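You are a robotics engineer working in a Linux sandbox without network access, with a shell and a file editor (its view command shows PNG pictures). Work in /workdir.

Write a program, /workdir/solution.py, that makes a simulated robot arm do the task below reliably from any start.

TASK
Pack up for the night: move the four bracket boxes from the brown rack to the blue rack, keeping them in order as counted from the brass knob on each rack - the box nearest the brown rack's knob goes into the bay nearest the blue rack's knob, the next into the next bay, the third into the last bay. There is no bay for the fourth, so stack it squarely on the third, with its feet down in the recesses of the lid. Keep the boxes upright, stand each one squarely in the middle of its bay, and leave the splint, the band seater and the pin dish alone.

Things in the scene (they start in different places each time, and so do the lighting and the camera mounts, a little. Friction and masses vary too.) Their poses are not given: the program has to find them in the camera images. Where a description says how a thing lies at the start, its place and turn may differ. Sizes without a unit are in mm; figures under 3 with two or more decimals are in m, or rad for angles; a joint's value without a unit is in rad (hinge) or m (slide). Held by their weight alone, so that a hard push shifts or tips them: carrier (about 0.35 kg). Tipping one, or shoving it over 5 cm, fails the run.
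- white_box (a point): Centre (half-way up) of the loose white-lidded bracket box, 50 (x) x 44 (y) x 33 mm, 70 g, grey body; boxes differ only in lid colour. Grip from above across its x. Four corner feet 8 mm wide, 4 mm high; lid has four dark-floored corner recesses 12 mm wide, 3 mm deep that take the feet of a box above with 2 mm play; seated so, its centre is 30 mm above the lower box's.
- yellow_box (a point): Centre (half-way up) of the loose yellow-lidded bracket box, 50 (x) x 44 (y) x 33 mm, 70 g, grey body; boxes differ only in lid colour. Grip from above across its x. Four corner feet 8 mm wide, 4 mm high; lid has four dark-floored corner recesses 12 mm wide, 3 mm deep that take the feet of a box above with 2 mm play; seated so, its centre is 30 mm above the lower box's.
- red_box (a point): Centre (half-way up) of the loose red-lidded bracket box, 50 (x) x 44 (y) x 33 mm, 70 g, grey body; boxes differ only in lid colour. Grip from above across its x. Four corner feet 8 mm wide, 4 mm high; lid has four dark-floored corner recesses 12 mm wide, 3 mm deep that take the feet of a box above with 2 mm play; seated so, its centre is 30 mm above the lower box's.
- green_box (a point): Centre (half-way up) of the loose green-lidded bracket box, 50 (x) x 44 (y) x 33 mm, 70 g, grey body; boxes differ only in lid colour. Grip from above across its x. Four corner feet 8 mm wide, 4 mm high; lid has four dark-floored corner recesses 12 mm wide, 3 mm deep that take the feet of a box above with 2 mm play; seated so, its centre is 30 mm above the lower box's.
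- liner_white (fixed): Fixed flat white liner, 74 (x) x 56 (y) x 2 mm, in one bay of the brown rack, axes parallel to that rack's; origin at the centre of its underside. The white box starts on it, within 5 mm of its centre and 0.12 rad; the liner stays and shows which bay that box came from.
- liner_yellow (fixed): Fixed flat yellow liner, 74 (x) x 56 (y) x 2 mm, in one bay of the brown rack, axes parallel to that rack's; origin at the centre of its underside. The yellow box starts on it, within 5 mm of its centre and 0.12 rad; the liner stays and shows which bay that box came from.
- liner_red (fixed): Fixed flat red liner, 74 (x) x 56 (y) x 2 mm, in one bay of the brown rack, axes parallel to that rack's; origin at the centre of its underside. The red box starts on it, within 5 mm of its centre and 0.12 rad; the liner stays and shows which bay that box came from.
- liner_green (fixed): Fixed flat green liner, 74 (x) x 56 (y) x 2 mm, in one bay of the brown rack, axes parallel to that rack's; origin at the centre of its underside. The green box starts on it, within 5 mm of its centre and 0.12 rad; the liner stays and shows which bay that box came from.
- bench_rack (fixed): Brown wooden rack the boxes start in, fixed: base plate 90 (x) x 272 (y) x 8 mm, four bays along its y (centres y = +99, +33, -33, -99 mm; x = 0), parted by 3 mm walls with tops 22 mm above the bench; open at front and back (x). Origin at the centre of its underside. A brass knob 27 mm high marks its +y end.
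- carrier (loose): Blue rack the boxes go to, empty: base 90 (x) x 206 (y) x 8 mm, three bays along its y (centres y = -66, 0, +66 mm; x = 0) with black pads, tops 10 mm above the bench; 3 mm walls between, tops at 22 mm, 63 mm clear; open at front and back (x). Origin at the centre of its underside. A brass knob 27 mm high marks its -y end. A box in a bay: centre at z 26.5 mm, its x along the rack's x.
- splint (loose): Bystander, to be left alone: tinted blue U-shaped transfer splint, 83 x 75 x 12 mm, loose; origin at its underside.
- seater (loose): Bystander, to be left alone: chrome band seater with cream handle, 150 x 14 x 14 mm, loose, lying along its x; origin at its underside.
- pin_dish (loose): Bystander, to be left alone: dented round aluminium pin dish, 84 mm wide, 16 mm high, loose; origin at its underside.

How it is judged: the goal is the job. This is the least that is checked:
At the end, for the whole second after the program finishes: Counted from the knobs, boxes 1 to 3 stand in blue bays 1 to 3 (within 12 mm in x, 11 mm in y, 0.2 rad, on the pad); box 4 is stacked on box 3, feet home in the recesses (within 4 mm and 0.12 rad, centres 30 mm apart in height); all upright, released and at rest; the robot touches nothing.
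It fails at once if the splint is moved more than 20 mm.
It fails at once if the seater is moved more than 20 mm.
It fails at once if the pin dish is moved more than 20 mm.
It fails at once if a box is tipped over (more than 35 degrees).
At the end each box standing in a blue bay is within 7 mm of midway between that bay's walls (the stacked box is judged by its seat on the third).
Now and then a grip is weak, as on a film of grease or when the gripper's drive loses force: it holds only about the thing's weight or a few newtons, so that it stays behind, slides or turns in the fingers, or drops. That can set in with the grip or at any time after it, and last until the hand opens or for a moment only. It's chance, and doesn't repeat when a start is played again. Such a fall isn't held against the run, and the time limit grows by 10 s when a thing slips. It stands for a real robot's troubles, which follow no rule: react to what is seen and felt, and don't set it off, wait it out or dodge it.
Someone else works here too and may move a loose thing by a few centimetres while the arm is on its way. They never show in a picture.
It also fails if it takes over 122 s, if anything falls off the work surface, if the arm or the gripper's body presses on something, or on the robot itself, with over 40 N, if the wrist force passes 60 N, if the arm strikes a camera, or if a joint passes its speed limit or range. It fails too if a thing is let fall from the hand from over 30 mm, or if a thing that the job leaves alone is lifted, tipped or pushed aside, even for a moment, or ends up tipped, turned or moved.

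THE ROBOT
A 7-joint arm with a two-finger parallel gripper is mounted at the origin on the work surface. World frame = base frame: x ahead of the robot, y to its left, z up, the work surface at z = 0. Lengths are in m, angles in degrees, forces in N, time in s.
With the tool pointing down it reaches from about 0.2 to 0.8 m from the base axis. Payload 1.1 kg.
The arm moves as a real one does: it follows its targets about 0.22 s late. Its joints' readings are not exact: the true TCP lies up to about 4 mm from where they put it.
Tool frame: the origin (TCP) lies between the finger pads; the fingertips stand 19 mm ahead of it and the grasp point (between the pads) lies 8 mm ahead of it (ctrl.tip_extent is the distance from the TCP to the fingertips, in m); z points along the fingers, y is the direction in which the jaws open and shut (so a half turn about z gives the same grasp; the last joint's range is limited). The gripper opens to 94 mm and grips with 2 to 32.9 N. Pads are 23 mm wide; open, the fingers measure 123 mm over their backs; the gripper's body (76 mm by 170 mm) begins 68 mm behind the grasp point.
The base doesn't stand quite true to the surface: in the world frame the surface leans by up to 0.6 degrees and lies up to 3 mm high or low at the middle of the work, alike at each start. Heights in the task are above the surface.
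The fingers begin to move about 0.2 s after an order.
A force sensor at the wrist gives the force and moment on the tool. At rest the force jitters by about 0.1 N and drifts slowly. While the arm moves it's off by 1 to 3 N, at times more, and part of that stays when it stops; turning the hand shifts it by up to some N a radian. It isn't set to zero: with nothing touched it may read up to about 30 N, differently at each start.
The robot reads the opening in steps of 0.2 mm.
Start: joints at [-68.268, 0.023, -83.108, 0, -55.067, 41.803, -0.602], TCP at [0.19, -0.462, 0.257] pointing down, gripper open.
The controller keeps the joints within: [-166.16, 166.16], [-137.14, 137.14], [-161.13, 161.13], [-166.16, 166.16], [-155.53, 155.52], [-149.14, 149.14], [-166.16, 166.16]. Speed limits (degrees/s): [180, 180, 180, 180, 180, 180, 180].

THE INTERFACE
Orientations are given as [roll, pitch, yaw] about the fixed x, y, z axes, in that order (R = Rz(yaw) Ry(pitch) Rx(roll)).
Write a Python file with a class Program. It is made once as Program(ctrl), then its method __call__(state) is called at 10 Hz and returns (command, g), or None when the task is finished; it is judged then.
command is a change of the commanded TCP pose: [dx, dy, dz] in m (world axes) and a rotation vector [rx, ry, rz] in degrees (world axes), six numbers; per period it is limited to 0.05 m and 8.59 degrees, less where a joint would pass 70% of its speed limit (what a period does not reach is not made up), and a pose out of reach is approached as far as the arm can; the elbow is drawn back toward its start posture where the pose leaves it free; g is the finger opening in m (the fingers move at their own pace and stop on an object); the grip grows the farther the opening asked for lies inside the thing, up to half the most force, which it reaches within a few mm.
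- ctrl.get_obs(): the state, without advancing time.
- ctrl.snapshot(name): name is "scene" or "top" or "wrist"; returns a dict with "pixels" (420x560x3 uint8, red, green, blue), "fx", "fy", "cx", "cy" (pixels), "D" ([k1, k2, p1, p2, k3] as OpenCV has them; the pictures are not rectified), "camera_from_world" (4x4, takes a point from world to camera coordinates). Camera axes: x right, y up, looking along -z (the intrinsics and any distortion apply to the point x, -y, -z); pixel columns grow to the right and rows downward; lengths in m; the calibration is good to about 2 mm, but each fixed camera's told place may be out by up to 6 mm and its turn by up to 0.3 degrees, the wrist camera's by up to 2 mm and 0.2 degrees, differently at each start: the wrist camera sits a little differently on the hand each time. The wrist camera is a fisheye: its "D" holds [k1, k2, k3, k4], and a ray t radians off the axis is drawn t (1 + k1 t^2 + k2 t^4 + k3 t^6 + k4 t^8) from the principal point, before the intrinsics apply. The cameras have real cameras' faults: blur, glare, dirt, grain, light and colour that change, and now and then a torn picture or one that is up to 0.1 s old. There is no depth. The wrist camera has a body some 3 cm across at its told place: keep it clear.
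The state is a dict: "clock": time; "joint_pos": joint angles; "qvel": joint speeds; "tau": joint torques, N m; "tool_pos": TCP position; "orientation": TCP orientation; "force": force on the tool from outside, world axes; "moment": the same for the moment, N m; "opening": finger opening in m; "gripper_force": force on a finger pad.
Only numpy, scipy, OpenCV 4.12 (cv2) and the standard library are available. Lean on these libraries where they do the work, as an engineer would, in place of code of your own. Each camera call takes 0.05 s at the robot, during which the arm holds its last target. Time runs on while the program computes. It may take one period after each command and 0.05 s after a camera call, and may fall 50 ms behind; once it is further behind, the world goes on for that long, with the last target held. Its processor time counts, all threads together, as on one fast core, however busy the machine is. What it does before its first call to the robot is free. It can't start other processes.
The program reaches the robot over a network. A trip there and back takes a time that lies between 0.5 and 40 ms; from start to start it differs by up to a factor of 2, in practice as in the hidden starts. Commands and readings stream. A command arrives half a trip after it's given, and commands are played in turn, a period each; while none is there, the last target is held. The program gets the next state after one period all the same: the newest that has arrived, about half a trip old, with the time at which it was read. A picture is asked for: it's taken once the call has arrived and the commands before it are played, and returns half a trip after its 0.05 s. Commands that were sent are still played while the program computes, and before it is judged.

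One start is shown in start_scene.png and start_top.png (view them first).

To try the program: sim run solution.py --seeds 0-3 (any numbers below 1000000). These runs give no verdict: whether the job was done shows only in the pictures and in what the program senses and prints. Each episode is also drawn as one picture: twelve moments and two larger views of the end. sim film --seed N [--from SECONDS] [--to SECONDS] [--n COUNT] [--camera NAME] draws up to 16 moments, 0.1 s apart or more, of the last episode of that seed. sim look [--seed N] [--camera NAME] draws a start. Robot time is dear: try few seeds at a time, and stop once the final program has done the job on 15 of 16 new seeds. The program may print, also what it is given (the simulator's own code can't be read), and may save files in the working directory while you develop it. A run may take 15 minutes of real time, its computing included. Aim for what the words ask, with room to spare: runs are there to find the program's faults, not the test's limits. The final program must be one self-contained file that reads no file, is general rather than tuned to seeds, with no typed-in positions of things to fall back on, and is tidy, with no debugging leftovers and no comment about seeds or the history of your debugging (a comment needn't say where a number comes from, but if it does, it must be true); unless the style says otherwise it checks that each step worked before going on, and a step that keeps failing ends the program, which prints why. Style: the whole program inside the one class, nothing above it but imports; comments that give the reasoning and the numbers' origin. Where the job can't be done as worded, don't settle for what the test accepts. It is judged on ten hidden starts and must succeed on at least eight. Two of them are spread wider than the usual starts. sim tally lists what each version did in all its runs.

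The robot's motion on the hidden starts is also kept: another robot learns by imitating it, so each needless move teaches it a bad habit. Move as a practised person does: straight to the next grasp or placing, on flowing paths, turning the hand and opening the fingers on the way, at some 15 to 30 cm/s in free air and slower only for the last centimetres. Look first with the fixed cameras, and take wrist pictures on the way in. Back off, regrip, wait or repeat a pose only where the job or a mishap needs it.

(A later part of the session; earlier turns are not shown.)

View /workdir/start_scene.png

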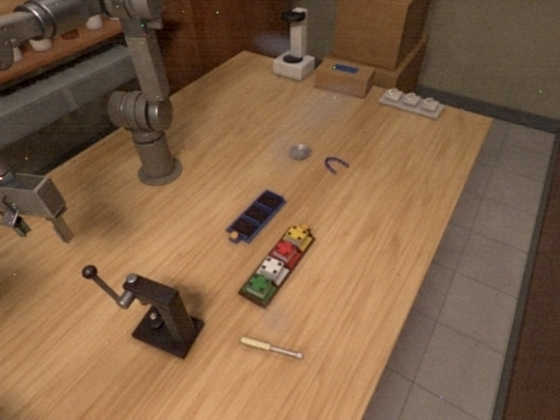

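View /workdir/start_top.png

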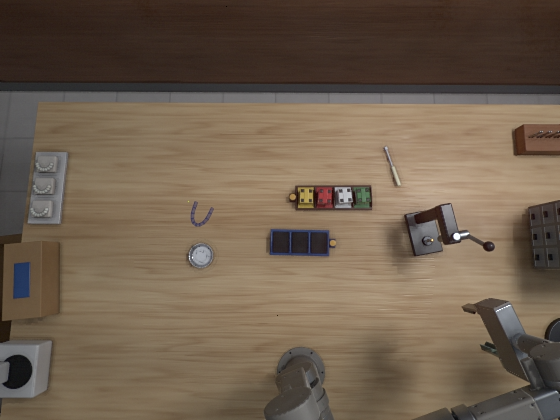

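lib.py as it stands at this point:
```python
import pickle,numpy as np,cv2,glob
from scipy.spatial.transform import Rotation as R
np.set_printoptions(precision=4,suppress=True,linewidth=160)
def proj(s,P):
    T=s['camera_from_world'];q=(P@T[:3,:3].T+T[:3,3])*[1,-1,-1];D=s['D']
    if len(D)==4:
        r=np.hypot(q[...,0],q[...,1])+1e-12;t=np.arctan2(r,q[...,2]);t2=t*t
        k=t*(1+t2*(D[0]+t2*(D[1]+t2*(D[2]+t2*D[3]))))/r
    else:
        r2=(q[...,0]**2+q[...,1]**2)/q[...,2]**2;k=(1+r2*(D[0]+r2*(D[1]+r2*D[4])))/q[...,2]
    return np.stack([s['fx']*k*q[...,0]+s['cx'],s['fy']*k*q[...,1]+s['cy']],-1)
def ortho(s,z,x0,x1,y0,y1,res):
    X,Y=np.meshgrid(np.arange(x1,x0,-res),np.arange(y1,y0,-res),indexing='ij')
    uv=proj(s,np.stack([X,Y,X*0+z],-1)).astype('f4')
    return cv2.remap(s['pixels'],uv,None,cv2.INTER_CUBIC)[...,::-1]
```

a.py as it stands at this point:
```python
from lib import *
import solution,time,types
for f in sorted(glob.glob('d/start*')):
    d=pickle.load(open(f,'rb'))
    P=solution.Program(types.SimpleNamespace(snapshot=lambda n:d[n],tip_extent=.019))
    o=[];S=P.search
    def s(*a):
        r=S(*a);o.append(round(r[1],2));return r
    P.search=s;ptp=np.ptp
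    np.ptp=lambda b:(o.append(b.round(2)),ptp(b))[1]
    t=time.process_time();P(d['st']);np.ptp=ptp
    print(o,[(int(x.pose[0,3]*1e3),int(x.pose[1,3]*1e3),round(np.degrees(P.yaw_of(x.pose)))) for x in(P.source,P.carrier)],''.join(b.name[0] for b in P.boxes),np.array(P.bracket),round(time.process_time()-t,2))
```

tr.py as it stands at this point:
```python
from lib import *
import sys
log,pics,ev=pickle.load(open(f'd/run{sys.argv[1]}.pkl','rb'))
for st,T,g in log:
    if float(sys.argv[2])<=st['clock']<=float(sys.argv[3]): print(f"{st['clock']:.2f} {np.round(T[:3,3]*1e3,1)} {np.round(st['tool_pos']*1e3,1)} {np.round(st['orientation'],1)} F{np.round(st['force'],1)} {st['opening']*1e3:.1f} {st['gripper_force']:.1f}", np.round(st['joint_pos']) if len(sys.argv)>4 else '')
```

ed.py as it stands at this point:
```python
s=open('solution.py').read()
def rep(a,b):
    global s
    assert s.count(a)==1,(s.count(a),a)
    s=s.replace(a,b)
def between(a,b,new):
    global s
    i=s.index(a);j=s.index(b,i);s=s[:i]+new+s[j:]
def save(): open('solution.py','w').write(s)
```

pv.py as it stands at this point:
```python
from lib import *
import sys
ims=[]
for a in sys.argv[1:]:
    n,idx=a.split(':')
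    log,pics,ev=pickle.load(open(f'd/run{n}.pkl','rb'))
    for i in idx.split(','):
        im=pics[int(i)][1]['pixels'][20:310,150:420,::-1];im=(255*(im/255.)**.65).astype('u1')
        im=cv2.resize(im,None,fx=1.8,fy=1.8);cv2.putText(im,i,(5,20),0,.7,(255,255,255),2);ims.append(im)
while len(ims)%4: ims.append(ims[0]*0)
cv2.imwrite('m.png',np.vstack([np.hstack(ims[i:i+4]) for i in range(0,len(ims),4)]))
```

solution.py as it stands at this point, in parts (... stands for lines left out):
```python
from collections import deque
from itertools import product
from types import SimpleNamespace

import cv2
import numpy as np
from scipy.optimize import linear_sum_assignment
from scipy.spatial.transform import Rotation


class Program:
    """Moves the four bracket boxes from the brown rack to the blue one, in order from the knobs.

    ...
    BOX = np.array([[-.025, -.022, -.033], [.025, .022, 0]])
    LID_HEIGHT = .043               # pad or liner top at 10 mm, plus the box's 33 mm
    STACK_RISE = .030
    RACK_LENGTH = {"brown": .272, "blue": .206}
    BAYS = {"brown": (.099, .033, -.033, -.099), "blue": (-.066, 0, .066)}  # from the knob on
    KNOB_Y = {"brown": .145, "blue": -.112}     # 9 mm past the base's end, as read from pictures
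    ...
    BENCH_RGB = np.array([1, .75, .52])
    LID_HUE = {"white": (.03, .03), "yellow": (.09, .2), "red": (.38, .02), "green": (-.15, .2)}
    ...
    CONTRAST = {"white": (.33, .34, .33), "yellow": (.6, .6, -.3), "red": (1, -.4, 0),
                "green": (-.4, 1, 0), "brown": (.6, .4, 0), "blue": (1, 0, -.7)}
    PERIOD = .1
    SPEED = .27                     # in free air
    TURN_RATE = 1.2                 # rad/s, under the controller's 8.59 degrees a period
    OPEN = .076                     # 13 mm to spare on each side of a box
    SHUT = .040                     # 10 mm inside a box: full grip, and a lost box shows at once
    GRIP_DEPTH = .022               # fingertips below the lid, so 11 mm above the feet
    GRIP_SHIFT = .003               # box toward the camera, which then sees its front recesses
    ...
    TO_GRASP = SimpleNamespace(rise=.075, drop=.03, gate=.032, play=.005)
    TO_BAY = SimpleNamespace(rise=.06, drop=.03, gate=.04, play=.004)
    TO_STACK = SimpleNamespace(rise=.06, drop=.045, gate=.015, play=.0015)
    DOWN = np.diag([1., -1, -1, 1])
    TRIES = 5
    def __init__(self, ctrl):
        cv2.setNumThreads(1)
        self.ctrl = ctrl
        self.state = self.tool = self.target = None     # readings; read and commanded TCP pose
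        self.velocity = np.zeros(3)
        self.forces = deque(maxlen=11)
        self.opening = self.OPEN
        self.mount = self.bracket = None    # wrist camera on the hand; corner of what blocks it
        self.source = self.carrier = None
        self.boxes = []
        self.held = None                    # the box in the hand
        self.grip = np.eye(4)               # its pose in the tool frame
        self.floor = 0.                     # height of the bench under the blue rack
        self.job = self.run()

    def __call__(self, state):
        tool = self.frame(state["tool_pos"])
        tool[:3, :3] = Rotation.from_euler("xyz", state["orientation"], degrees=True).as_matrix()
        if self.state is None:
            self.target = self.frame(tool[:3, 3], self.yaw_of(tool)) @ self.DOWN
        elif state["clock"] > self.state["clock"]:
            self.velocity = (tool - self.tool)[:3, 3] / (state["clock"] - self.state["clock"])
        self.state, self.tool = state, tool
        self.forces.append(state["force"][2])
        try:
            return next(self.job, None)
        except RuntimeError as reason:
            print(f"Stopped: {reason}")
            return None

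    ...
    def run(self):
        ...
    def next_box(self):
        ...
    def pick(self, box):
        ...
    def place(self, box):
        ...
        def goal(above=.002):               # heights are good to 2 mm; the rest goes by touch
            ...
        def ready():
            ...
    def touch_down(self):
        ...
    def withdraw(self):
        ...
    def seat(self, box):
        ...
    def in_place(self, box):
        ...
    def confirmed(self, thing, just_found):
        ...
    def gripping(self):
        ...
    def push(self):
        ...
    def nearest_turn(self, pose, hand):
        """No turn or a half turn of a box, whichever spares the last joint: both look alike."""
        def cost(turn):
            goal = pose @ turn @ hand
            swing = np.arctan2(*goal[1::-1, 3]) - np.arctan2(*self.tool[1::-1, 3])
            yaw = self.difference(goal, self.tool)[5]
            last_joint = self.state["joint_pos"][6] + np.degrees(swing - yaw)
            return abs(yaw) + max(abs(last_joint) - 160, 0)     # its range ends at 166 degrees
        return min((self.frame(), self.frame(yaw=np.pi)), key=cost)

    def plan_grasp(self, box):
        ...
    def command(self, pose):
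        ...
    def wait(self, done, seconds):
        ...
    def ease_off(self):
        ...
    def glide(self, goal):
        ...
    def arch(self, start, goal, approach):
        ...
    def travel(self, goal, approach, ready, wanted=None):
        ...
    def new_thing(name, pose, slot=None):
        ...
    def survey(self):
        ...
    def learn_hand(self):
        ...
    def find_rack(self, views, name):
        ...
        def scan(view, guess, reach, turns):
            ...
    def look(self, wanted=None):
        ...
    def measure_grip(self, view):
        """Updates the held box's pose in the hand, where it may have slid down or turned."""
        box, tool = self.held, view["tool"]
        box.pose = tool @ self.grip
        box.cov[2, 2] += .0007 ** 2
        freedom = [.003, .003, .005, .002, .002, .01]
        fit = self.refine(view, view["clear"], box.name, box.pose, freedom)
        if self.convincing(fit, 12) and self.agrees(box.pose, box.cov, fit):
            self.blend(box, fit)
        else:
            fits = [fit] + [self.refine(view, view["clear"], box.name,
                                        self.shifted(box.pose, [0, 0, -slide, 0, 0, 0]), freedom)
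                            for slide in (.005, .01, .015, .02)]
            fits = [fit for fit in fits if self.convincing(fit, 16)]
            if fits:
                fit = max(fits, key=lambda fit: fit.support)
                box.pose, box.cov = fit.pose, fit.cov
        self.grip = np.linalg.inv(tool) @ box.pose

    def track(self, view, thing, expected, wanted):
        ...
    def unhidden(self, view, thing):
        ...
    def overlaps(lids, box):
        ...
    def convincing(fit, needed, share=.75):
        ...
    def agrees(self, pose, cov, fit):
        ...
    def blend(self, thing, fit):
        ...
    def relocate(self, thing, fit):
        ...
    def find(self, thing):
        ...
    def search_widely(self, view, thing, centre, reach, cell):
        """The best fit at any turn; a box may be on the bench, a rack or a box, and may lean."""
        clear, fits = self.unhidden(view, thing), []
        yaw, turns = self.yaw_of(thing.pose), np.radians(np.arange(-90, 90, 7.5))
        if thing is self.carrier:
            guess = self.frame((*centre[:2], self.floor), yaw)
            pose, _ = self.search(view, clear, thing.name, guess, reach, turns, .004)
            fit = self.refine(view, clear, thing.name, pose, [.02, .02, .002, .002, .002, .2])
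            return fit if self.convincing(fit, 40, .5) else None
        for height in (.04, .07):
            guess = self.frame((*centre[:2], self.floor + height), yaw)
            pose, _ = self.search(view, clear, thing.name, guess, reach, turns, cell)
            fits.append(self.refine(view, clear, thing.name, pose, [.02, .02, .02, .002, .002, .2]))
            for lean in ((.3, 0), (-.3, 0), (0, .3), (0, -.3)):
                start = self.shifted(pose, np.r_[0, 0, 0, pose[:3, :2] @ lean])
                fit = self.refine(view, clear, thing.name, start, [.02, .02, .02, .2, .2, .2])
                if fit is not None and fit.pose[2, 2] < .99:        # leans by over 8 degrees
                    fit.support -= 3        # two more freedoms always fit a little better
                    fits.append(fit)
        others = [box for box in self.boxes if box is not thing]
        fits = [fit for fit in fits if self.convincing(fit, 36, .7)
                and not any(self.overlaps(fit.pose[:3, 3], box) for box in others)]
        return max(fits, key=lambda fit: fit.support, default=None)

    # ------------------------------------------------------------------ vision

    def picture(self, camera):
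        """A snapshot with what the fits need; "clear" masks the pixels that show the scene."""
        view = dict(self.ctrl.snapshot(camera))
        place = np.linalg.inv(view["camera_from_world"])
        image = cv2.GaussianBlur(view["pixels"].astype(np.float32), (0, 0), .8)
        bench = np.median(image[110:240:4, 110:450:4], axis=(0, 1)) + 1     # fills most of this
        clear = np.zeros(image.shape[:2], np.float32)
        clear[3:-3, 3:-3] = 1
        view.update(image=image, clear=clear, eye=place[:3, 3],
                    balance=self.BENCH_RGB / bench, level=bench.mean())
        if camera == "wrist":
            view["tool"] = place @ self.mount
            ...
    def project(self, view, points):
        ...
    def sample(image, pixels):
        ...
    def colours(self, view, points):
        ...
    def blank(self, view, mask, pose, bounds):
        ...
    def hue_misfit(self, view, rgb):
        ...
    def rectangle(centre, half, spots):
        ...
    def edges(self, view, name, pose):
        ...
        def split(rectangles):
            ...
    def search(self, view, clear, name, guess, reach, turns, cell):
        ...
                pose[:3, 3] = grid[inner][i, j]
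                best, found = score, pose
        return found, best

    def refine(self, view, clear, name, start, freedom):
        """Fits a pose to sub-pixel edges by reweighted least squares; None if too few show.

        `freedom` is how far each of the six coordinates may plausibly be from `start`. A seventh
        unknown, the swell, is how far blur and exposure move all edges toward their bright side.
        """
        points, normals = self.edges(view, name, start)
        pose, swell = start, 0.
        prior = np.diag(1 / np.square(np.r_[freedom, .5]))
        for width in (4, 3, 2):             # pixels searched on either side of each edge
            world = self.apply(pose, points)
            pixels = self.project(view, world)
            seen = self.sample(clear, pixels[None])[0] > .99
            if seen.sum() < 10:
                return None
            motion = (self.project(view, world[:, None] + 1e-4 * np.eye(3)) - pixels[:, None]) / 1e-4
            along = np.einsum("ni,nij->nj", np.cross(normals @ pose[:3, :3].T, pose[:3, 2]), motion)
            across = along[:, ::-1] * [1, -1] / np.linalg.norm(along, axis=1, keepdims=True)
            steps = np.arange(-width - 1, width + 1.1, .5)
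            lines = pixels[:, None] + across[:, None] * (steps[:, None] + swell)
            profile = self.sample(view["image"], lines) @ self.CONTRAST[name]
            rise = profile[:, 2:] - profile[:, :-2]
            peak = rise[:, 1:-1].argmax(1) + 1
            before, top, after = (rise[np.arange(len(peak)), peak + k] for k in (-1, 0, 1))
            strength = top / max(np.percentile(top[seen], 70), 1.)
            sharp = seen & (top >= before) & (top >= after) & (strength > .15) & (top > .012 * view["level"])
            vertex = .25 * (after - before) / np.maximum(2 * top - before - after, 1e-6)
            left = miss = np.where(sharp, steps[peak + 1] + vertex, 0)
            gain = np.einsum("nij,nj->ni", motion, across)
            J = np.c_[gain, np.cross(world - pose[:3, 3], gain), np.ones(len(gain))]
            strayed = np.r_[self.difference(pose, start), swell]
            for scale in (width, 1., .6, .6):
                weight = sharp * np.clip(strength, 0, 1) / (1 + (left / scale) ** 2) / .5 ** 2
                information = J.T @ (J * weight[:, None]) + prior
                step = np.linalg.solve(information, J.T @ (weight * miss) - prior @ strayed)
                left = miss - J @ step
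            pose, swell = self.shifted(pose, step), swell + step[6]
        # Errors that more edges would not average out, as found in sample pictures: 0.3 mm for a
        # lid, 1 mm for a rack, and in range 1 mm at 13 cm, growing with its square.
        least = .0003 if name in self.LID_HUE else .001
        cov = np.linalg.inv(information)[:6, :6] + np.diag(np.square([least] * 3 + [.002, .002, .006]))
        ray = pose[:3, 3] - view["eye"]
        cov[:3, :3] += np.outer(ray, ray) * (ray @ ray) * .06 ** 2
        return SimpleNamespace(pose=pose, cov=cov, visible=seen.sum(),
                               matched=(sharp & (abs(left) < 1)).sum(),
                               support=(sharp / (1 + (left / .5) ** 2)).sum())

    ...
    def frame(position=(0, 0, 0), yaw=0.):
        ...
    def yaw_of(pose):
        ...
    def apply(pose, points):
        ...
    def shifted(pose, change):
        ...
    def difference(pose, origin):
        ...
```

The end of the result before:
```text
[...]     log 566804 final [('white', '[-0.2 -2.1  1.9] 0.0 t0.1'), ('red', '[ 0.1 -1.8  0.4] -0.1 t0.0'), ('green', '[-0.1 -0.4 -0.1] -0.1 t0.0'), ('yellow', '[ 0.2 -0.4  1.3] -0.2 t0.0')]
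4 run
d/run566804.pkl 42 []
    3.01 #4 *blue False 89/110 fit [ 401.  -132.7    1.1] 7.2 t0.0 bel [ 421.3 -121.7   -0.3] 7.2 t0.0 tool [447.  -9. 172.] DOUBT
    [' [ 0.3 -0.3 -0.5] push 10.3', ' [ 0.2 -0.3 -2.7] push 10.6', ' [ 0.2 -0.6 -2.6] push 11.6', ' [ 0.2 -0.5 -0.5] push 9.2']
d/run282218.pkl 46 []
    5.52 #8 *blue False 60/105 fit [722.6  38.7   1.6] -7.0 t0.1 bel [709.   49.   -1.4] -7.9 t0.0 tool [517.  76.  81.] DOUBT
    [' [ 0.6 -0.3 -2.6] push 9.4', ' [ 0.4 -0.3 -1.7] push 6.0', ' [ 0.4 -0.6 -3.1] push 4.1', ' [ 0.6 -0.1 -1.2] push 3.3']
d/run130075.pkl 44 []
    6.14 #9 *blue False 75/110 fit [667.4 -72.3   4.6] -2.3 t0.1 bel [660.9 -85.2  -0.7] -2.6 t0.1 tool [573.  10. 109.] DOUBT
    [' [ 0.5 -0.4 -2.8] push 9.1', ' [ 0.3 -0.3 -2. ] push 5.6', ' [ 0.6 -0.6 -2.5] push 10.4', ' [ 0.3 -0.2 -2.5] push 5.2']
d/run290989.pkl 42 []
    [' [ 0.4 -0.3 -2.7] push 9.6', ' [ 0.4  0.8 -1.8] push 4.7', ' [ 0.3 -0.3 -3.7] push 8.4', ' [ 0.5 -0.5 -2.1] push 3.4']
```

```bash
cd /workdir; cat > inj1.txt <<'E'

Logged = Program
class Program(Logged):
    def __init__(s,c): Logged.__init__(s,c); s.didit=set(); s.n=0; s.rng=None
    def __call__(s,st):
        r=Logged.__call__(s,st)
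        if r is None: return r
        if s.rng is None: s.rng=np.random.default_rng(int(abs(s.pics[1][1]['camera_from_world'][0,3])*1e7)); s.d=s.rng.uniform(.01,.14,4)
        b=s.held
        if b is not None and b.slot not in s.didit and np.linalg.norm((s.target-s.seat(b))[:2,3])<s.d[b.slot]:
            s.didit.add(b.slot); s.n=2; print(round(st['clock'],1),'INJECT drop',b.name,s.d[b.slot].round(3))
        if s.n: s.n-=1; return r[0],.056
        return r
E
cat > inj2.txt <<'E'

Logged = Program
class Program(Logged):
    def __init__(s,c): Logged.__init__(s,c); s.didit=set()
    def __call__(s,st):
        r=Logged.__call__(s,st)
        if r is None: return r
        b=s.held
        if b is not None and b.slot not in s.didit and np.linalg.norm((s.target-s.seat(b))[:2,3])<.07:
            s.didit.add(b.slot); d=[(.01,.035),(.03,-.01),(0,-.03),(-.02,.028)][b.slot]; print(round(st['clock'],1),'INJECT rack',d)
            M=s.shifted(s.carrier.pose,[*d,0,0,0,.05])@np.linalg.inv(s.carrier.pose)
            for t in [s.carrier]+[x for x in s.boxes if x.placed]: t.pose=M@t.pose
        n=s.next_box()
        if b is None and n is not None and n.slot+10 not in s.didit and np.linalg.norm((s.target-n.pose)[:2,3])<.09:
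            s.didit.add(n.slot+10); d=[(.02,0),(-.03,0),(.012,.008),(0,-.028)][n.slot]; print(round(st['clock'],1),'INJECT box',d)
            n.pose=s.shifted(n.pose,[*d,0,0,0,.1])
        return r
E
cat solution.py wrap.txt inj1.txt > test_drop.py; cat solution.py wrap.txt inj2.txt > test_move.py; sim run test_drop.py --seeds 10-12; sim run test_move.py --seeds 13
```

```text
seed 10: ran (42.93 s, 1.26 s of it while the program computed)
  peaks (forces smoothed over 0.04 s; joint_speed as a share of its limit): {'wrist_N': 28.49, 'joint_speed': 0.42}
  printed:
    5.8 INJECT drop green 0.081
    6.1 s, green box: it slipped out of the fingers
    7.1 reloc green [660.5 -49.7 110.7] 1.0 t0.2 -> [635.  -36.5  31.4] 82.7 t0.0
    17.8 INJECT drop yellow 0.015
    18.2 s, yellow box: it slipped out of the fingers
    19.2 reloc yellow [700.1 -45.2  96.9] 4.3 t0.2 -> [709.1 -38.7  44.4] 1.2 t0.0
    27.5 INJECT drop white 0.052
    27.9 s, white box: it slipped out of the fingers
    30.2 reloc white [673.  -18.2 107.6] 3.2 t0.2 -> [708.7 -71.7  90.6] -84.6 t8.8
    33.1 s, white box: lost sight on the way to the grasp
    33.9 reloc white [708.7 -71.7  90.6] -84.6 t8.8 -> [726.6 -77.3  78.1] -85.9 t8.9
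    35.4 s, white box: lost sight on the way to the grasp
    36.2 reloc white [726.4 -77.1  78. ] -85.9 t9.0 -> [727.6 -77.4  73.4] -82.4 t12.8
    37.7 s, white box: lost sight on the way to the grasp
    38.6 reloc white [727.4 -77.   73.7] -82.4 t12.8 -> [727.7 -76.1  72.6] -85.4 t15.6
    39.6 reloc white [727.7 -76.4  73.2] -85.3 t15.6 -> [728.4 -77.6  61. ] -84.9 t15.6
    41.6 s, white box: the fingers did not close on it
    Stopped: the white box is not in place after 5 tries
    log 212012 final [('green', '[ 0.4 -0.9 -0.3] -0.1 t0.1'), ('yellow', '[ 1.6 -0.8  0.9] -0.1 t0.1'), ('white', '[ 11.6 -99.1  16. ] -90.6 t15.6'), ('red', '[  84.4 -186.1  -29. ] 80.6 t0.1')]
seed 11: ran (51.78 s, 0.78 s of it while the program computed)
  peaks (forces smoothed over 0.04 s; joint_speed as a share of its limit): {'wrist_N': 22.26, 'joint_speed': 0.4}
  printed:
    6.1 INJECT drop green 0.068
    6.5 s, green box: it slipped out of the fingers
    7.6 reloc green [628.8 -46.6 105.1] -5.4 t0.1 -> [593.9 -52.3  35.9] 4.3 t13.1
    16.3 INJECT drop white 0.073
    16.7 s, white box: it slipped out of the fingers
    17.7 reloc white [624.   -1.2 106.6] -8.2 t0.2 -> [520.5 -67.6  76.7] -101.6 t9.8
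    19.9 reloc white [520.3 -67.8  75.9] -101.6 t9.8 -> [519.6 -72.3  70. ] -102.1 t9.8
    21.3 s, white box: the fingers did not close on it
    22.3 reloc white [518.7 -72.8  68.4] -102.2 t9.8 -> [605.1   7.8  40.3] 166.6 t30.1
    31.8 INJECT drop red 0.107
    32.2 s, red box: it slipped out of the fingers
    33.4 reloc red [578.1 -16.3 110.5] -10.7 t0.0 -> [598.4 -19.2  36.5] -25.4 t0.0
    41.2 reloc yellow [ 499.9 -102.4   47.1] -8.8 t0.1 -> [ 503.1 -100.5   47. ] -6.2 t0.1
    42.5 INJECT drop yellow 0.093
    42.9 s, yellow box: it slipped out of the fingers
    43.9 reloc yellow [624.4 -14.6 144.5] -7.6 t0.2 -> [596.2 -62.9  38.9] -19.0 t12.0
    44.4 reloc white [671.9 -29.3  45.3] 173.0 t0.0 -> [674.7 -29.3  44.8] 170.3 t0.0
    Packed, from the knob: green, white, red, yellow
    log 607054 final [('green', '[-4.5 -0.8 -0.7] 0.1 t0.0'), ('white', '[ 3.5 -0.2 -1.1] 177.2 t0.0'), ('red', '[ 2.5 -0.1 -1.5] 0.5 t0.0'), ('yellow', '[0.4 0.9 0.4] 0.0 t0.0')]
seed 12: ran (48.18 s, 2.84 s of it while the program computed)
  peaks (forces smoothed over 0.04 s; joint_speed as a share of its limit): {'wrist_N': 2.56, 'joint_speed': 0.46}
  printed:
    6.8 INJECT drop white 0.034
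    7.2 s, white box: it slipped out of the fingers
    10.8 reloc white [398.8 107.1  95. ] -6.7 t0.2 -> [439.6 111.6  43.5] -73.4 t28.9
    21.6 INJECT drop yellow 0.114
    21.9 s, yellow box: it slipped out of the fingers
    25.8 reloc yellow [512.8 121.4 112.6] -4.9 t0.2 -> [592.4  -7.6  91.9] 76.0 t0.0
    29.4 s, yellow box: the fingers did not close on it
    31.7 reloc yellow [592.4  -7.6  91.9] 76.0 t0.0 -> [590.9 -13.7  98.4] 80.7 t25.9
    34.2 s, yellow box: the fingers did not close on it
    36.8 reloc yellow [590.9 -13.7  98.4] 80.7 t25.9 -> [588.5  -9.5  90. ] 78.9 t21.8
    39.3 s, yellow box: the fingers did not close on it
    44.9 reloc yellow [588.5  -9.5  90. ] 78.9 t21.8 -> [598.9  -0.9  88.8] 71.4 t31.4
    46.8 s, yellow box: lost sight on the way to the grasp
    Stopped: the yellow box is not in place after 5 tries
    log 372435 final [('white', '[-0.3 -1.5  0.3] 0.2 t0.0'), ('yellow', '[ 225.4 -142.7   40.8] 78.7 t31.4'), ('red', '[ 213.6 -183.8   -1.9] 0.0 t0.0'), ('green', '[ -3.3 -62.8 -31.9] 4.4 t0.0')]
seed 10 drawn, picture: /workdir/pics/film_30_10.png
seed 11 drawn, picture: /workdir/pics/film_30_11.png
seed 12 drawn, picture: /workdir/pics/film_30_12.png
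3 run
seed 13: ran (33.16 s, 0.23 s of it while the program computed)
  peaks (forces smoothed over 0.04 s; joint_speed as a share of its limit): {'wrist_N': 13.43, 'joint_speed': 0.28}; upsets: ['carrier was moved 32 mm at 2.5 s']
  printed:
    3.4 INJECT box (0.02, 0)
    3.5 reloc blue [472.4  45.1   0. ] -8.6 t0.0 -> [440.5  14.1  -0.4] -8.5 t0.0
    4.0 reloc white [697.   91.1  43. ] 1.6 t0.0 -> [662.5  86.   47.6] -9.8 t0.0
    7.1 INJECT rack (0.01, 0.035)
    7.7 reloc blue [451.9  48.5   3.6] -6.3 t0.1 -> [444.   13.5   2.8] -9.2 t0.1
    10.8 INJECT box (-0.03, 0)
    11.3 reloc yellow [630.9  20.9  47. ] 1.8 t0.0 -> [661.2  21.2  46.3] -4.4 t0.0
    14.0 INJECT rack (0.03, -0.01)
    14.6 reloc white [466.7 -62.3  48.3] -6.4 t0.0 -> [433.2 -52.6  49.8] -9.4 t0.0
    14.6 reloc blue [473.6   3.3   4.6] -6.2 t0.1 -> [443.5  13.3   3.1] -9.2 t0.1
    17.8 INJECT box (0.012, 0.008)
    18.2 reloc red [668.8 -39.6  46.7] 7.4 t0.0 -> [657.6 -47.2  44.9] 1.9 t0.1
    20.8 INJECT rack (0, -0.03)
    21.4 reloc white [436.7 -82.8  49.3] -6.4 t0.0 -> [432.3 -52.5  48.7] -9.3 t0.0
    21.4 reloc yellow [443.7 -16.8  48.3] -6.5 t0.0 -> [443.4  12.9  48.3] -9.6 t0.0
    21.4 reloc blue [443.5 -16.8   3.7] -6.0 t0.1 -> [443.1  12.8   2.6] -9.4 t0.1
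    24.6 INJECT box (0, -0.028)
    25.1 reloc green [ 650.4 -139.    46.5] -4.0 t0.0 -> [ 651.5 -110.2   43.7] -9.6 t0.0
    27.9 INJECT rack (-0.02, 0.028)
    28.5 reloc white [416.3 -24.8  49. ] -6.4 t0.1 -> [431.5 -52.1  45.7] -9.3 t0.1
    28.5 reloc yellow [423.6  40.9  48.6] -6.5 t0.0 -> [442.5  13.4  45.1] -9.6 t0.0
    28.5 reloc blue [423.3  40.8   3.5] -6.1 t0.1 -> [442.5  13.3   0.3] -9.4 t0.1
    Packed, from the knob: white, yellow, red, green
    log 561965 final [('white', '[-0.1  0.1 -0.4] -0.1 t0.1'), ('yellow', '[ 0.2  0.6 -0.5] -0.3 t0.0'), ('red', '[ 0.1  0.5 -0.7] -0.3 t0.0'), ('green', '[ 0.  -0.4 -1.3] -0.2 t0.0')]
seed 13 drawn, picture: /workdir/pics/film_31_13.png
1 run
```

```bash
cd /workdir; cat > a.py <<'E'
from lib import *
ims=[]
for n,ts in((212012,(7.1,28.9,30.2,33.9)),(607054,(7.6,17.7,22.3,43.9)),(372435,(8.3,10.8,22.9,25.8))):
    log,pics,ev=pickle.load(open(f'd/run{n}.pkl','rb'))
    for t in ts:
        i=min((i for i in range(len(pics)) if pics[i][0]=='wrist'),key=lambda i:abs(pics[i][2]['clock']-t))
        im=pics[i][1]['pixels'][:330,:,::-1];im=(255*(im/255.)**.75).astype('u1');cv2.putText(im,f'{n} #{i} {t}',(5,20),0,.7,(255,255,255),2);ims.append(im)
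cv2.imwrite('m.png',np.vstack([np.hstack(ims[i:i+4]) for i in range(0,len(ims),4)]))
E
python3 a.py; mkdir -p keep; cp d/run{212012,607054,372435}.pkl keep/; python3 tr.py 212012 5.7 7.2
```

View /workdir/m.png

```text
5.75 [655.8 -47.1 104.2] [604.9   3.   99.4] [179.6  -0.   85.9] F[2.6 8.8 3.8] 50.0 16.4 
5.85 [675.5 -64.3 102.7] [614.1  -6.7 103.5] [179.9  -0.   87. ] F[1.9 8.5 3.8] 50.0 16.4 
5.95 [694.8 -81.5  98.3] [629.  -19.2 106.6] [179.9  -0.   88.3] F[1.4 9.3 3.6] 50.0 16.4 
6.13 [694.7 -81.4 100.2] [660.7 -46.1 107.9] [179.8   0.   90.7] F[1.7 7.5 3.9] 53.3 0.0 
6.23 [693.9 -80.2 105.1] [672.5 -57.1 106.9] [179.9   0.   91.8] F[1.2 7.8 4.6] 55.7 0.0 
6.33 [691.2 -76.3 112.1] [684.4 -67.5 105.4] [179.8   0.   92.7] F[2.6 8.6 3.7] 55.9 0.0 
6.43 [685.9 -68.6 120.1] [689.8 -73.3 104.9] [179.9   0.   93.2] F[1.6 7.8 4.8] 62.9 0.0 
6.53 [678.2 -57.3 128.1] [691.5 -75.8 107.3] [180.    0.   93.3] F[1.4 8.6 4.5] 74.2 0.0 
6.63 [669.6 -44.7 135.1] [691.2 -75.8 108.9] [-180.    -0.    93.3] F[2.  8.9 3.2] 75.8 0.0 
6.73 [662.4 -34.1 140. ] [689.5 -74.8 117.1] [179.8   0.   93. ] F[2.3 7.8 4.3] 76.0 0.0 
6.83 [659.4 -29.7 141.9] [682.4 -66.4 126.3] [179.9   0.   92.9] F[1.4 8.2 5.3] 76.0 0.0 
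6.93 [659.4 -29.7 141.9] [674.6 -53.8 133.6] [179.9   0.   93. ] F[1.7 7.8 5.5] 76.0 0.0 
7.03 [659.4 -29.7 141.9] [667.6 -42.2 139. ] [179.9   0.   93.2] F[2.3 9.  4.9] 76.0 0.0 
7.13 [659.4 -29.8 141.9] [663.2 -35.  141.8] [179.9   0.   93.3] F[1.8 8.7 4.5] 76.0 0.0
```

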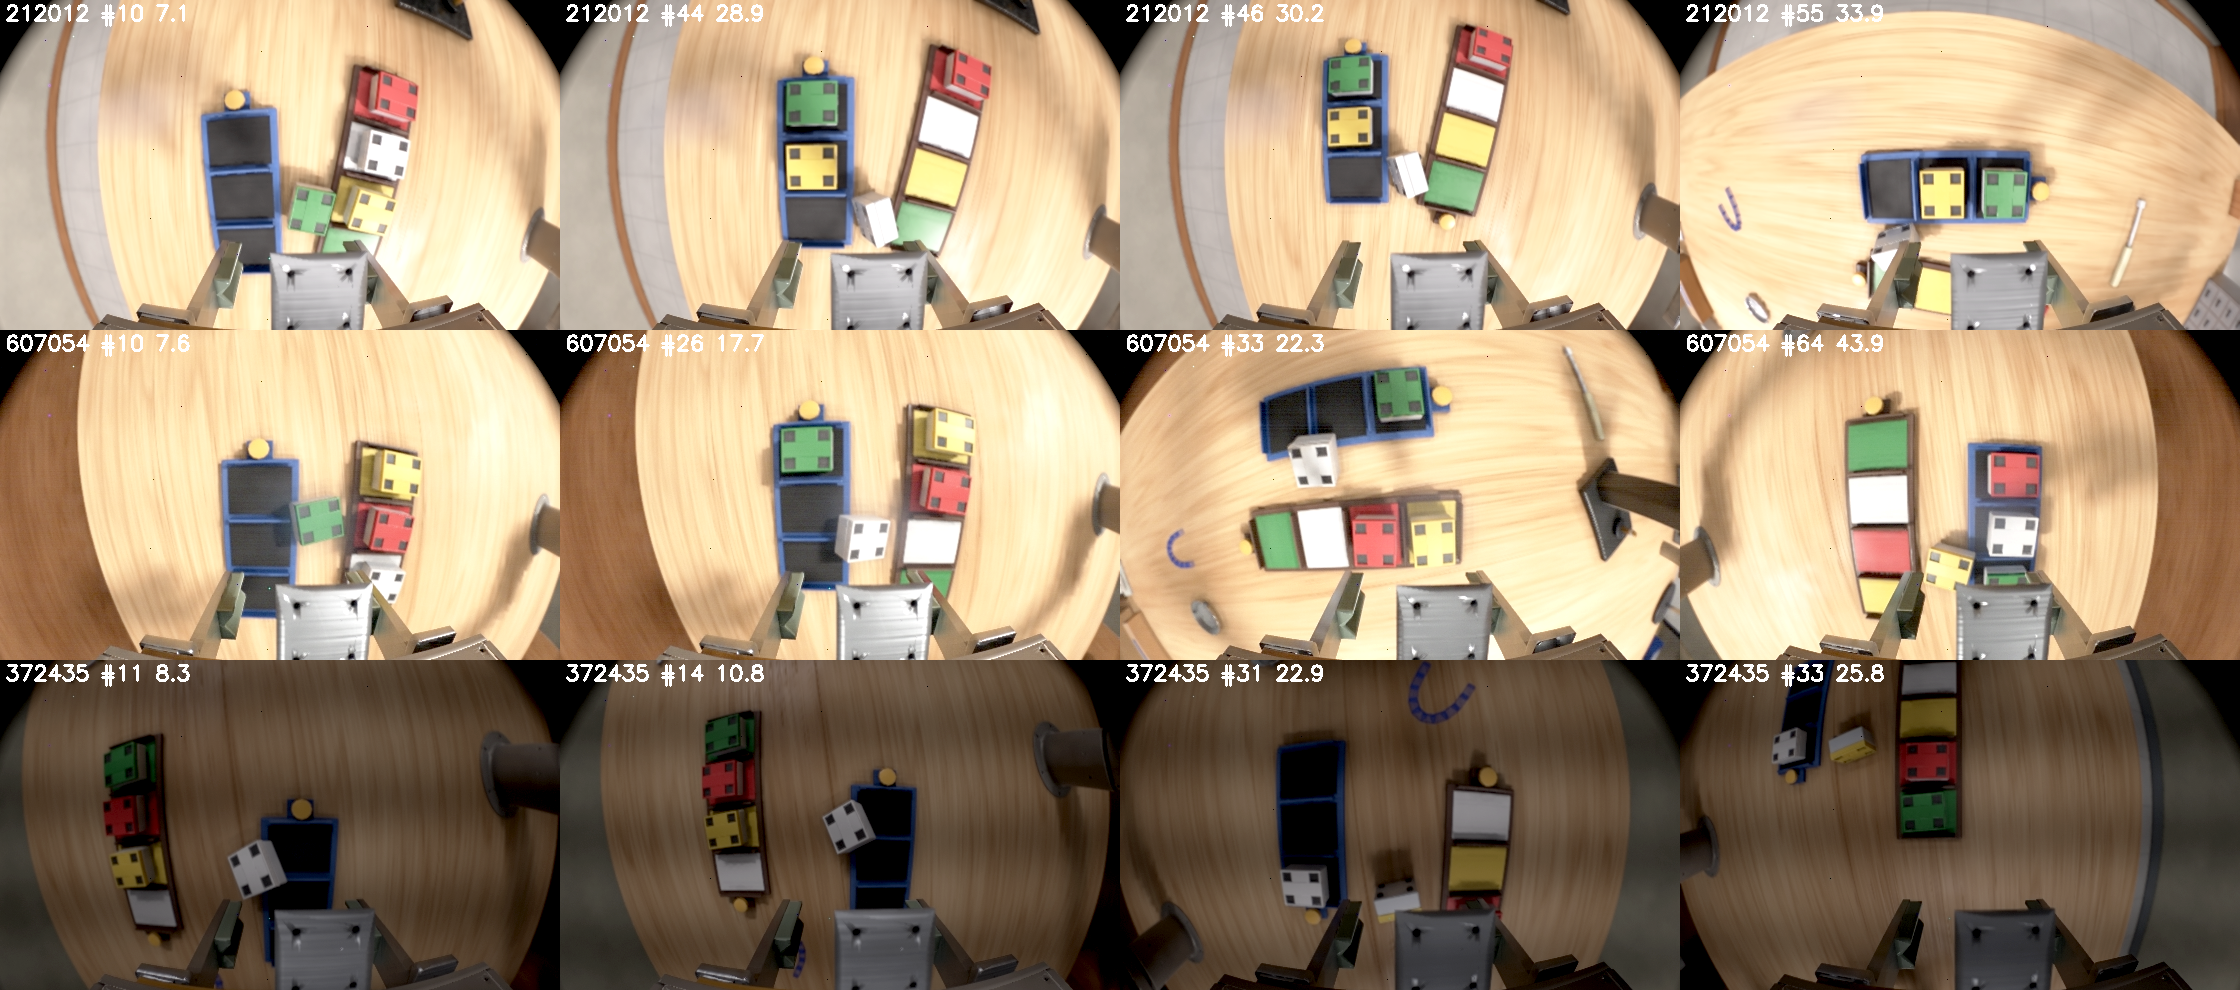

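```bash
cd /workdir; python3 - <<'E'
from ed import *
between("        for height in (.04, .07):","    # ------------------------------------------------------------------ vision",'''        others = [box for box in self.boxes if box is not thing]
        # Level on the bench or a rack, level on a box, or leaning 23 degrees on an edge or wall.
        for height, *lean in ((.04, 0, 0), (.072, 0, 0), (.044, .4, 0), (.044, -.4, 0),
                              (.044, 0, .4), (.044, 0, -.4)):
            guess = self.frame((*centre[:2], self.floor + height), yaw)
            guess = self.shifted(guess, np.r_[0, 0, 0, guess[:3, :2] @ lean])
            pose, _ = self.search(view, clear, thing.name, guess, reach, turns, cell)
            tilt = .3 if any(lean) else .002
            fit = self.refine(view, clear, thing.name, pose, [.02, .02, .02, tilt, tilt, .2])
            if (self.convincing(fit, 40) and fit.quality > .55
                    and .025 < fit.pose[2, 3] - self.floor < .082
                    and not any(self.overlaps(fit.pose[:3, 3], box) for box in others)):
                fit.quality -= .03 * any(lean)      # two more freedoms always fit a little better
                fits.append(fit)
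                if fit.quality > .8:
                    break
        return max(fits, key=lambda fit: fit.quality, default=None)

''')
rep("""                               support=(sharp / (1 + (left / .5) ** 2)).sum())""",
"""                               quality=(sharp * np.minimum(strength / .7, 1) / (1 + left ** 2 / .5))[seen].mean())""")
rep("""        prior = np.diag(1 / np.square(np.r_[freedom, .5]))""","""        axes = block_diag(start[:3, :3], start[:3, :3], 1) / np.r_[freedom, .5]
        prior = axes @ axes.T""")
rep("from scipy.optimize","from scipy.linalg import block_diag\nfrom scipy.optimize")
rep("""`freedom` is how far each of the six coordinates may plausibly be from `start`. A seventh
        unknown, the swell, is how far blur and exposure move all edges toward their bright side.""",
"""`freedom` is how far the thing may plausibly be from `start`, along and about its own axes.
        A seventh unknown, the swell, is how far blur and exposure move all edges toward their
        bright side. The fit's quality is 1 if all visible edges are strong and exactly met.""")
between("        freedom = [.003, .003, .005","        self.grip = np.linalg.inv(tool) @ box.pose",'''        fit = self.refine(view, view["clear"], box.name, box.pose, [.003, .003, .005, .002, .002, .01])
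        if self.convincing(fit, 12) and self.agrees(box.pose, box.cov, fit):
            self.blend(box, fit)
        else:
            # Poor light or a slip. Only a clearly better fit elsewhere is taken for a slip.
            best = max(.6, 0 if fit is None else fit.quality - .05)
            pads = tool @ self.frame((0, 0, .008))
            for turn, slide in product((0, .25, -.25, .5, -.5), (0, .006, .012, .018)):
                slipped = self.shifted(pads, np.r_[0, 0, -slide, turn * tool[:3, 1]])
                fit = self.refine(view, view["clear"], box.name,
                                  slipped @ np.linalg.inv(pads) @ tool @ self.grip,
                                  [.001, .001, .005, .15 if turn else .002, .002, .01])
                if self.convincing(fit, 16) and fit.quality - .05 * bool(turn) > best:
                    best, box.pose, box.cov = fit.quality, fit.pose, fit.cov
''')
rep("""            return abs(yaw) + max(abs(last_joint) - 160, 0)     # its range ends at 166 degrees""",
"""            overrun = max(abs(last_joint) - 160, 0)     # its range ends at 166 degrees
            return abs(self.difference(goal, self.home)[5]) + overrun""")
rep('''"""No turn or a half turn of a box, whichever spares the last joint: both look alike."""''',
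'''"""No turn or a half turn of a box, whichever keeps the camera on the side it began on."""''')
rep("            self.target = self.frame(tool[:3, 3]","            self.home = self.target = self.frame(tool[:3, 3]")
rep("        self.state = self.tool = self.target = None     # readings; read and commanded TCP pose\n","        self.state = None\n        self.tool = self.target = self.home = None      # TCP pose: read, commanded, at the start\n")
rep("Only a clearly better fit elsewhere is taken for a slip.","Only a good fit is taken for a slip, a slide before a turn.")
save()
E
cat > off.py <<'E'
from lib import *
import solution,types,time
def setup(f):
    log,pics,ev=pickle.load(open(f,'rb'))
    cur={n:p for n,p,_ in pics[:3]}
    P=solution.Program(types.SimpleNamespace(snapshot=lambda n:cur[n],tip_extent=.019));P(log[0][0])
    def view(i):
        n,p,st=pics[i];cur[n]=p;P.state=st;return P.picture(n)
    return P,view,log,pics,ev
def F(T): return f"{np.round(T[:3,3]*1e3,1)} {np.degrees(np.arctan2(T[1,0],T[0,0])):.0f} t{np.degrees(np.arccos(min(1,abs(T[2,2])))):.0f}"
E
cat > a.py <<'E'
from off import *
for n,cs in((212012,((10,'green',.66,-.05),(44,'white',.673,-.018),(46,'white',.673,-.018))),(607054,((10,'green',.63,-.046),(26,'white',.624,0),(33,'white',.55,-.03),(64,'yellow',.624,-.014))),(372435,((11,'white',.4,.107),(14,'white',.4,.107),(31,'yellow',.51,.12),(33,'yellow',.56,.05)))):
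    P,view,*_=setup(f'keep/run{n}.pkl');P.floor=.003
    for b in P.boxes: b.pose[2,3]=1
    R0=P.refine
    def r(*a):
        f=R0(*a);o.append(f'{f.matched}/{f.visible} {f.quality:.2f}' if f else '-');return f
    P.refine=r
    for i,c,x,y in cs:
        o=[];t=time.process_time();f=P.search_widely(view(i),[b for b in P.boxes if b.name==c][0],np.array([x,y,0]),.13,.002)
        print(n,i,c,F(f.pose) if f else None,o,round(time.process_time()-t,2))
import re
for f in glob.glob('d/run*'):
    P,view,log,pics,ev=setup(f);R0=P.refine;q=[]
    def r(*a):
        f=R0(*a);o.append(f);return f
    P.refine=r;k=0;out=[]
    if any(x in f for x in('212012','607054','372435')): continue
    for e in ev:
        m=re.match(r'\S+ #(\d+)  grip \[(.*?)\]',e)
        if m:
            b=P.held=P.boxes[k];P.grip=P.frame(np.array(m[2].split(),float)/1e3)@np.linalg.inv(P.frame(yaw=np.pi/2)@P.DOWN);g=P.grip.copy()
            b.cov=np.diag(np.square([3e-4,3e-4,5e-4,.001,.001,.004]));o=[];P.measure_grip(view(int(m[1])));q.append(round(o[0].quality,2))
            if len(o)>1: out.append((b.name,round(o[0].quality,2),round(max(x.quality for x in o if x),2),F(np.linalg.inv(g)@P.grip)))
            if touch: k=min(k+1,3)
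        touch='TOUCH' in e
    print(f,min(q),np.median(q),out)
E
OPENBLAS_NUM_THREADS=1 python3 a.py | sed 's/np.float64//g'
```

```text
212012 10 green [635.  -36.4  31.3] -97 t1 ['13/32 0.37', '10/32 0.26', '64/64 0.88'] 0.28
212012 44 white None ['7/14 0.46', '14/34 0.29', '7/11 0.51', '17/27 0.46', '10/15 0.56', '7/11 0.50'] 0.55
212012 46 white None ['20/64 0.24', '42/64 0.54', '24/64 0.28', '22/64 0.30', '26/64 0.29', '24/64 0.26'] 0.56
607054 10 green None ['56/64 0.66', '-', '38/64 0.49', '41/64 0.50', '47/64 0.59', '45/64 0.52'] 0.58
607054 26 white [ 496.5 -100.6   44.4] -10 t3 ['64/64 0.80', '52/64 0.55', '64/64 0.84'] 0.26
607054 33 white [605.1   7.9  40. ] -13 t30 ['34/52 0.54', '26/47 0.46', '-', '24/32 0.61', '23/58 0.31', '64/64 0.91'] 0.54
607054 64 yellow [596.  -63.9  36.9] -19 t10 ['48/52 0.69', '27/64 0.33', '14/25 0.50', '46/52 0.73', '51/51 0.87'] 0.49
372435 11 white None ['26/64 0.36', '29/64 0.36', '42/64 0.52', '-', '39/64 0.55', '18/36 0.42'] 0.68
372435 14 white [439.6 111.6  43.3] -74 t29 ['48/64 0.64', '14/64 0.19', '56/64 0.72', '64/64 0.90'] 0.4
372435 31 yellow None ['11/64 0.16', '32/55 0.50', '-', '17/64 0.20', '14/64 0.21', '-'] 0.59
372435 33 yellow None ['36/64 0.44', '39/64 0.52', '31/64 0.40', '32/64 0.41', '22/64 0.29', '39/64 0.47'] 0.63
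d/run457385.pkl 0.63 0.74 []
d/run515237.pkl 0.58 0.665 [('green', (0.64), (0.74), '[-0.6  0.2 -1.5] 0 t0'), ('green', (0.58), (0.71), '[-0.4  1.8 -2.6] 0 t8')]
d/run499637.pkl 0.55 0.59 [('red', (0.55), (0.65), '[-0.1  1.5 -2.3] -0 t5')]
d/run130075.pkl 0.82 0.91 []
d/run587961.pkl 0.45 0.755 [('green', (0.5), (0.56), '[0. 0. 0.] -0 t0'), ('green', (0.45), (0.5), '[ 0.  0. -0.] -0 t0'), ('green', (0.51), (0.53), '[0. 0. 0.] 0 t0')]
d/run389202.pkl 0.72 0.81 []
d/run282218.pkl 0.75 0.81 []
d/run456565.pkl 0.87 0.91 []
d/run290989.pkl 0.58 0.7 []
d/run566804.pkl 0.82 0.86 []
d/run561965.pkl 0.77 0.865 []
```

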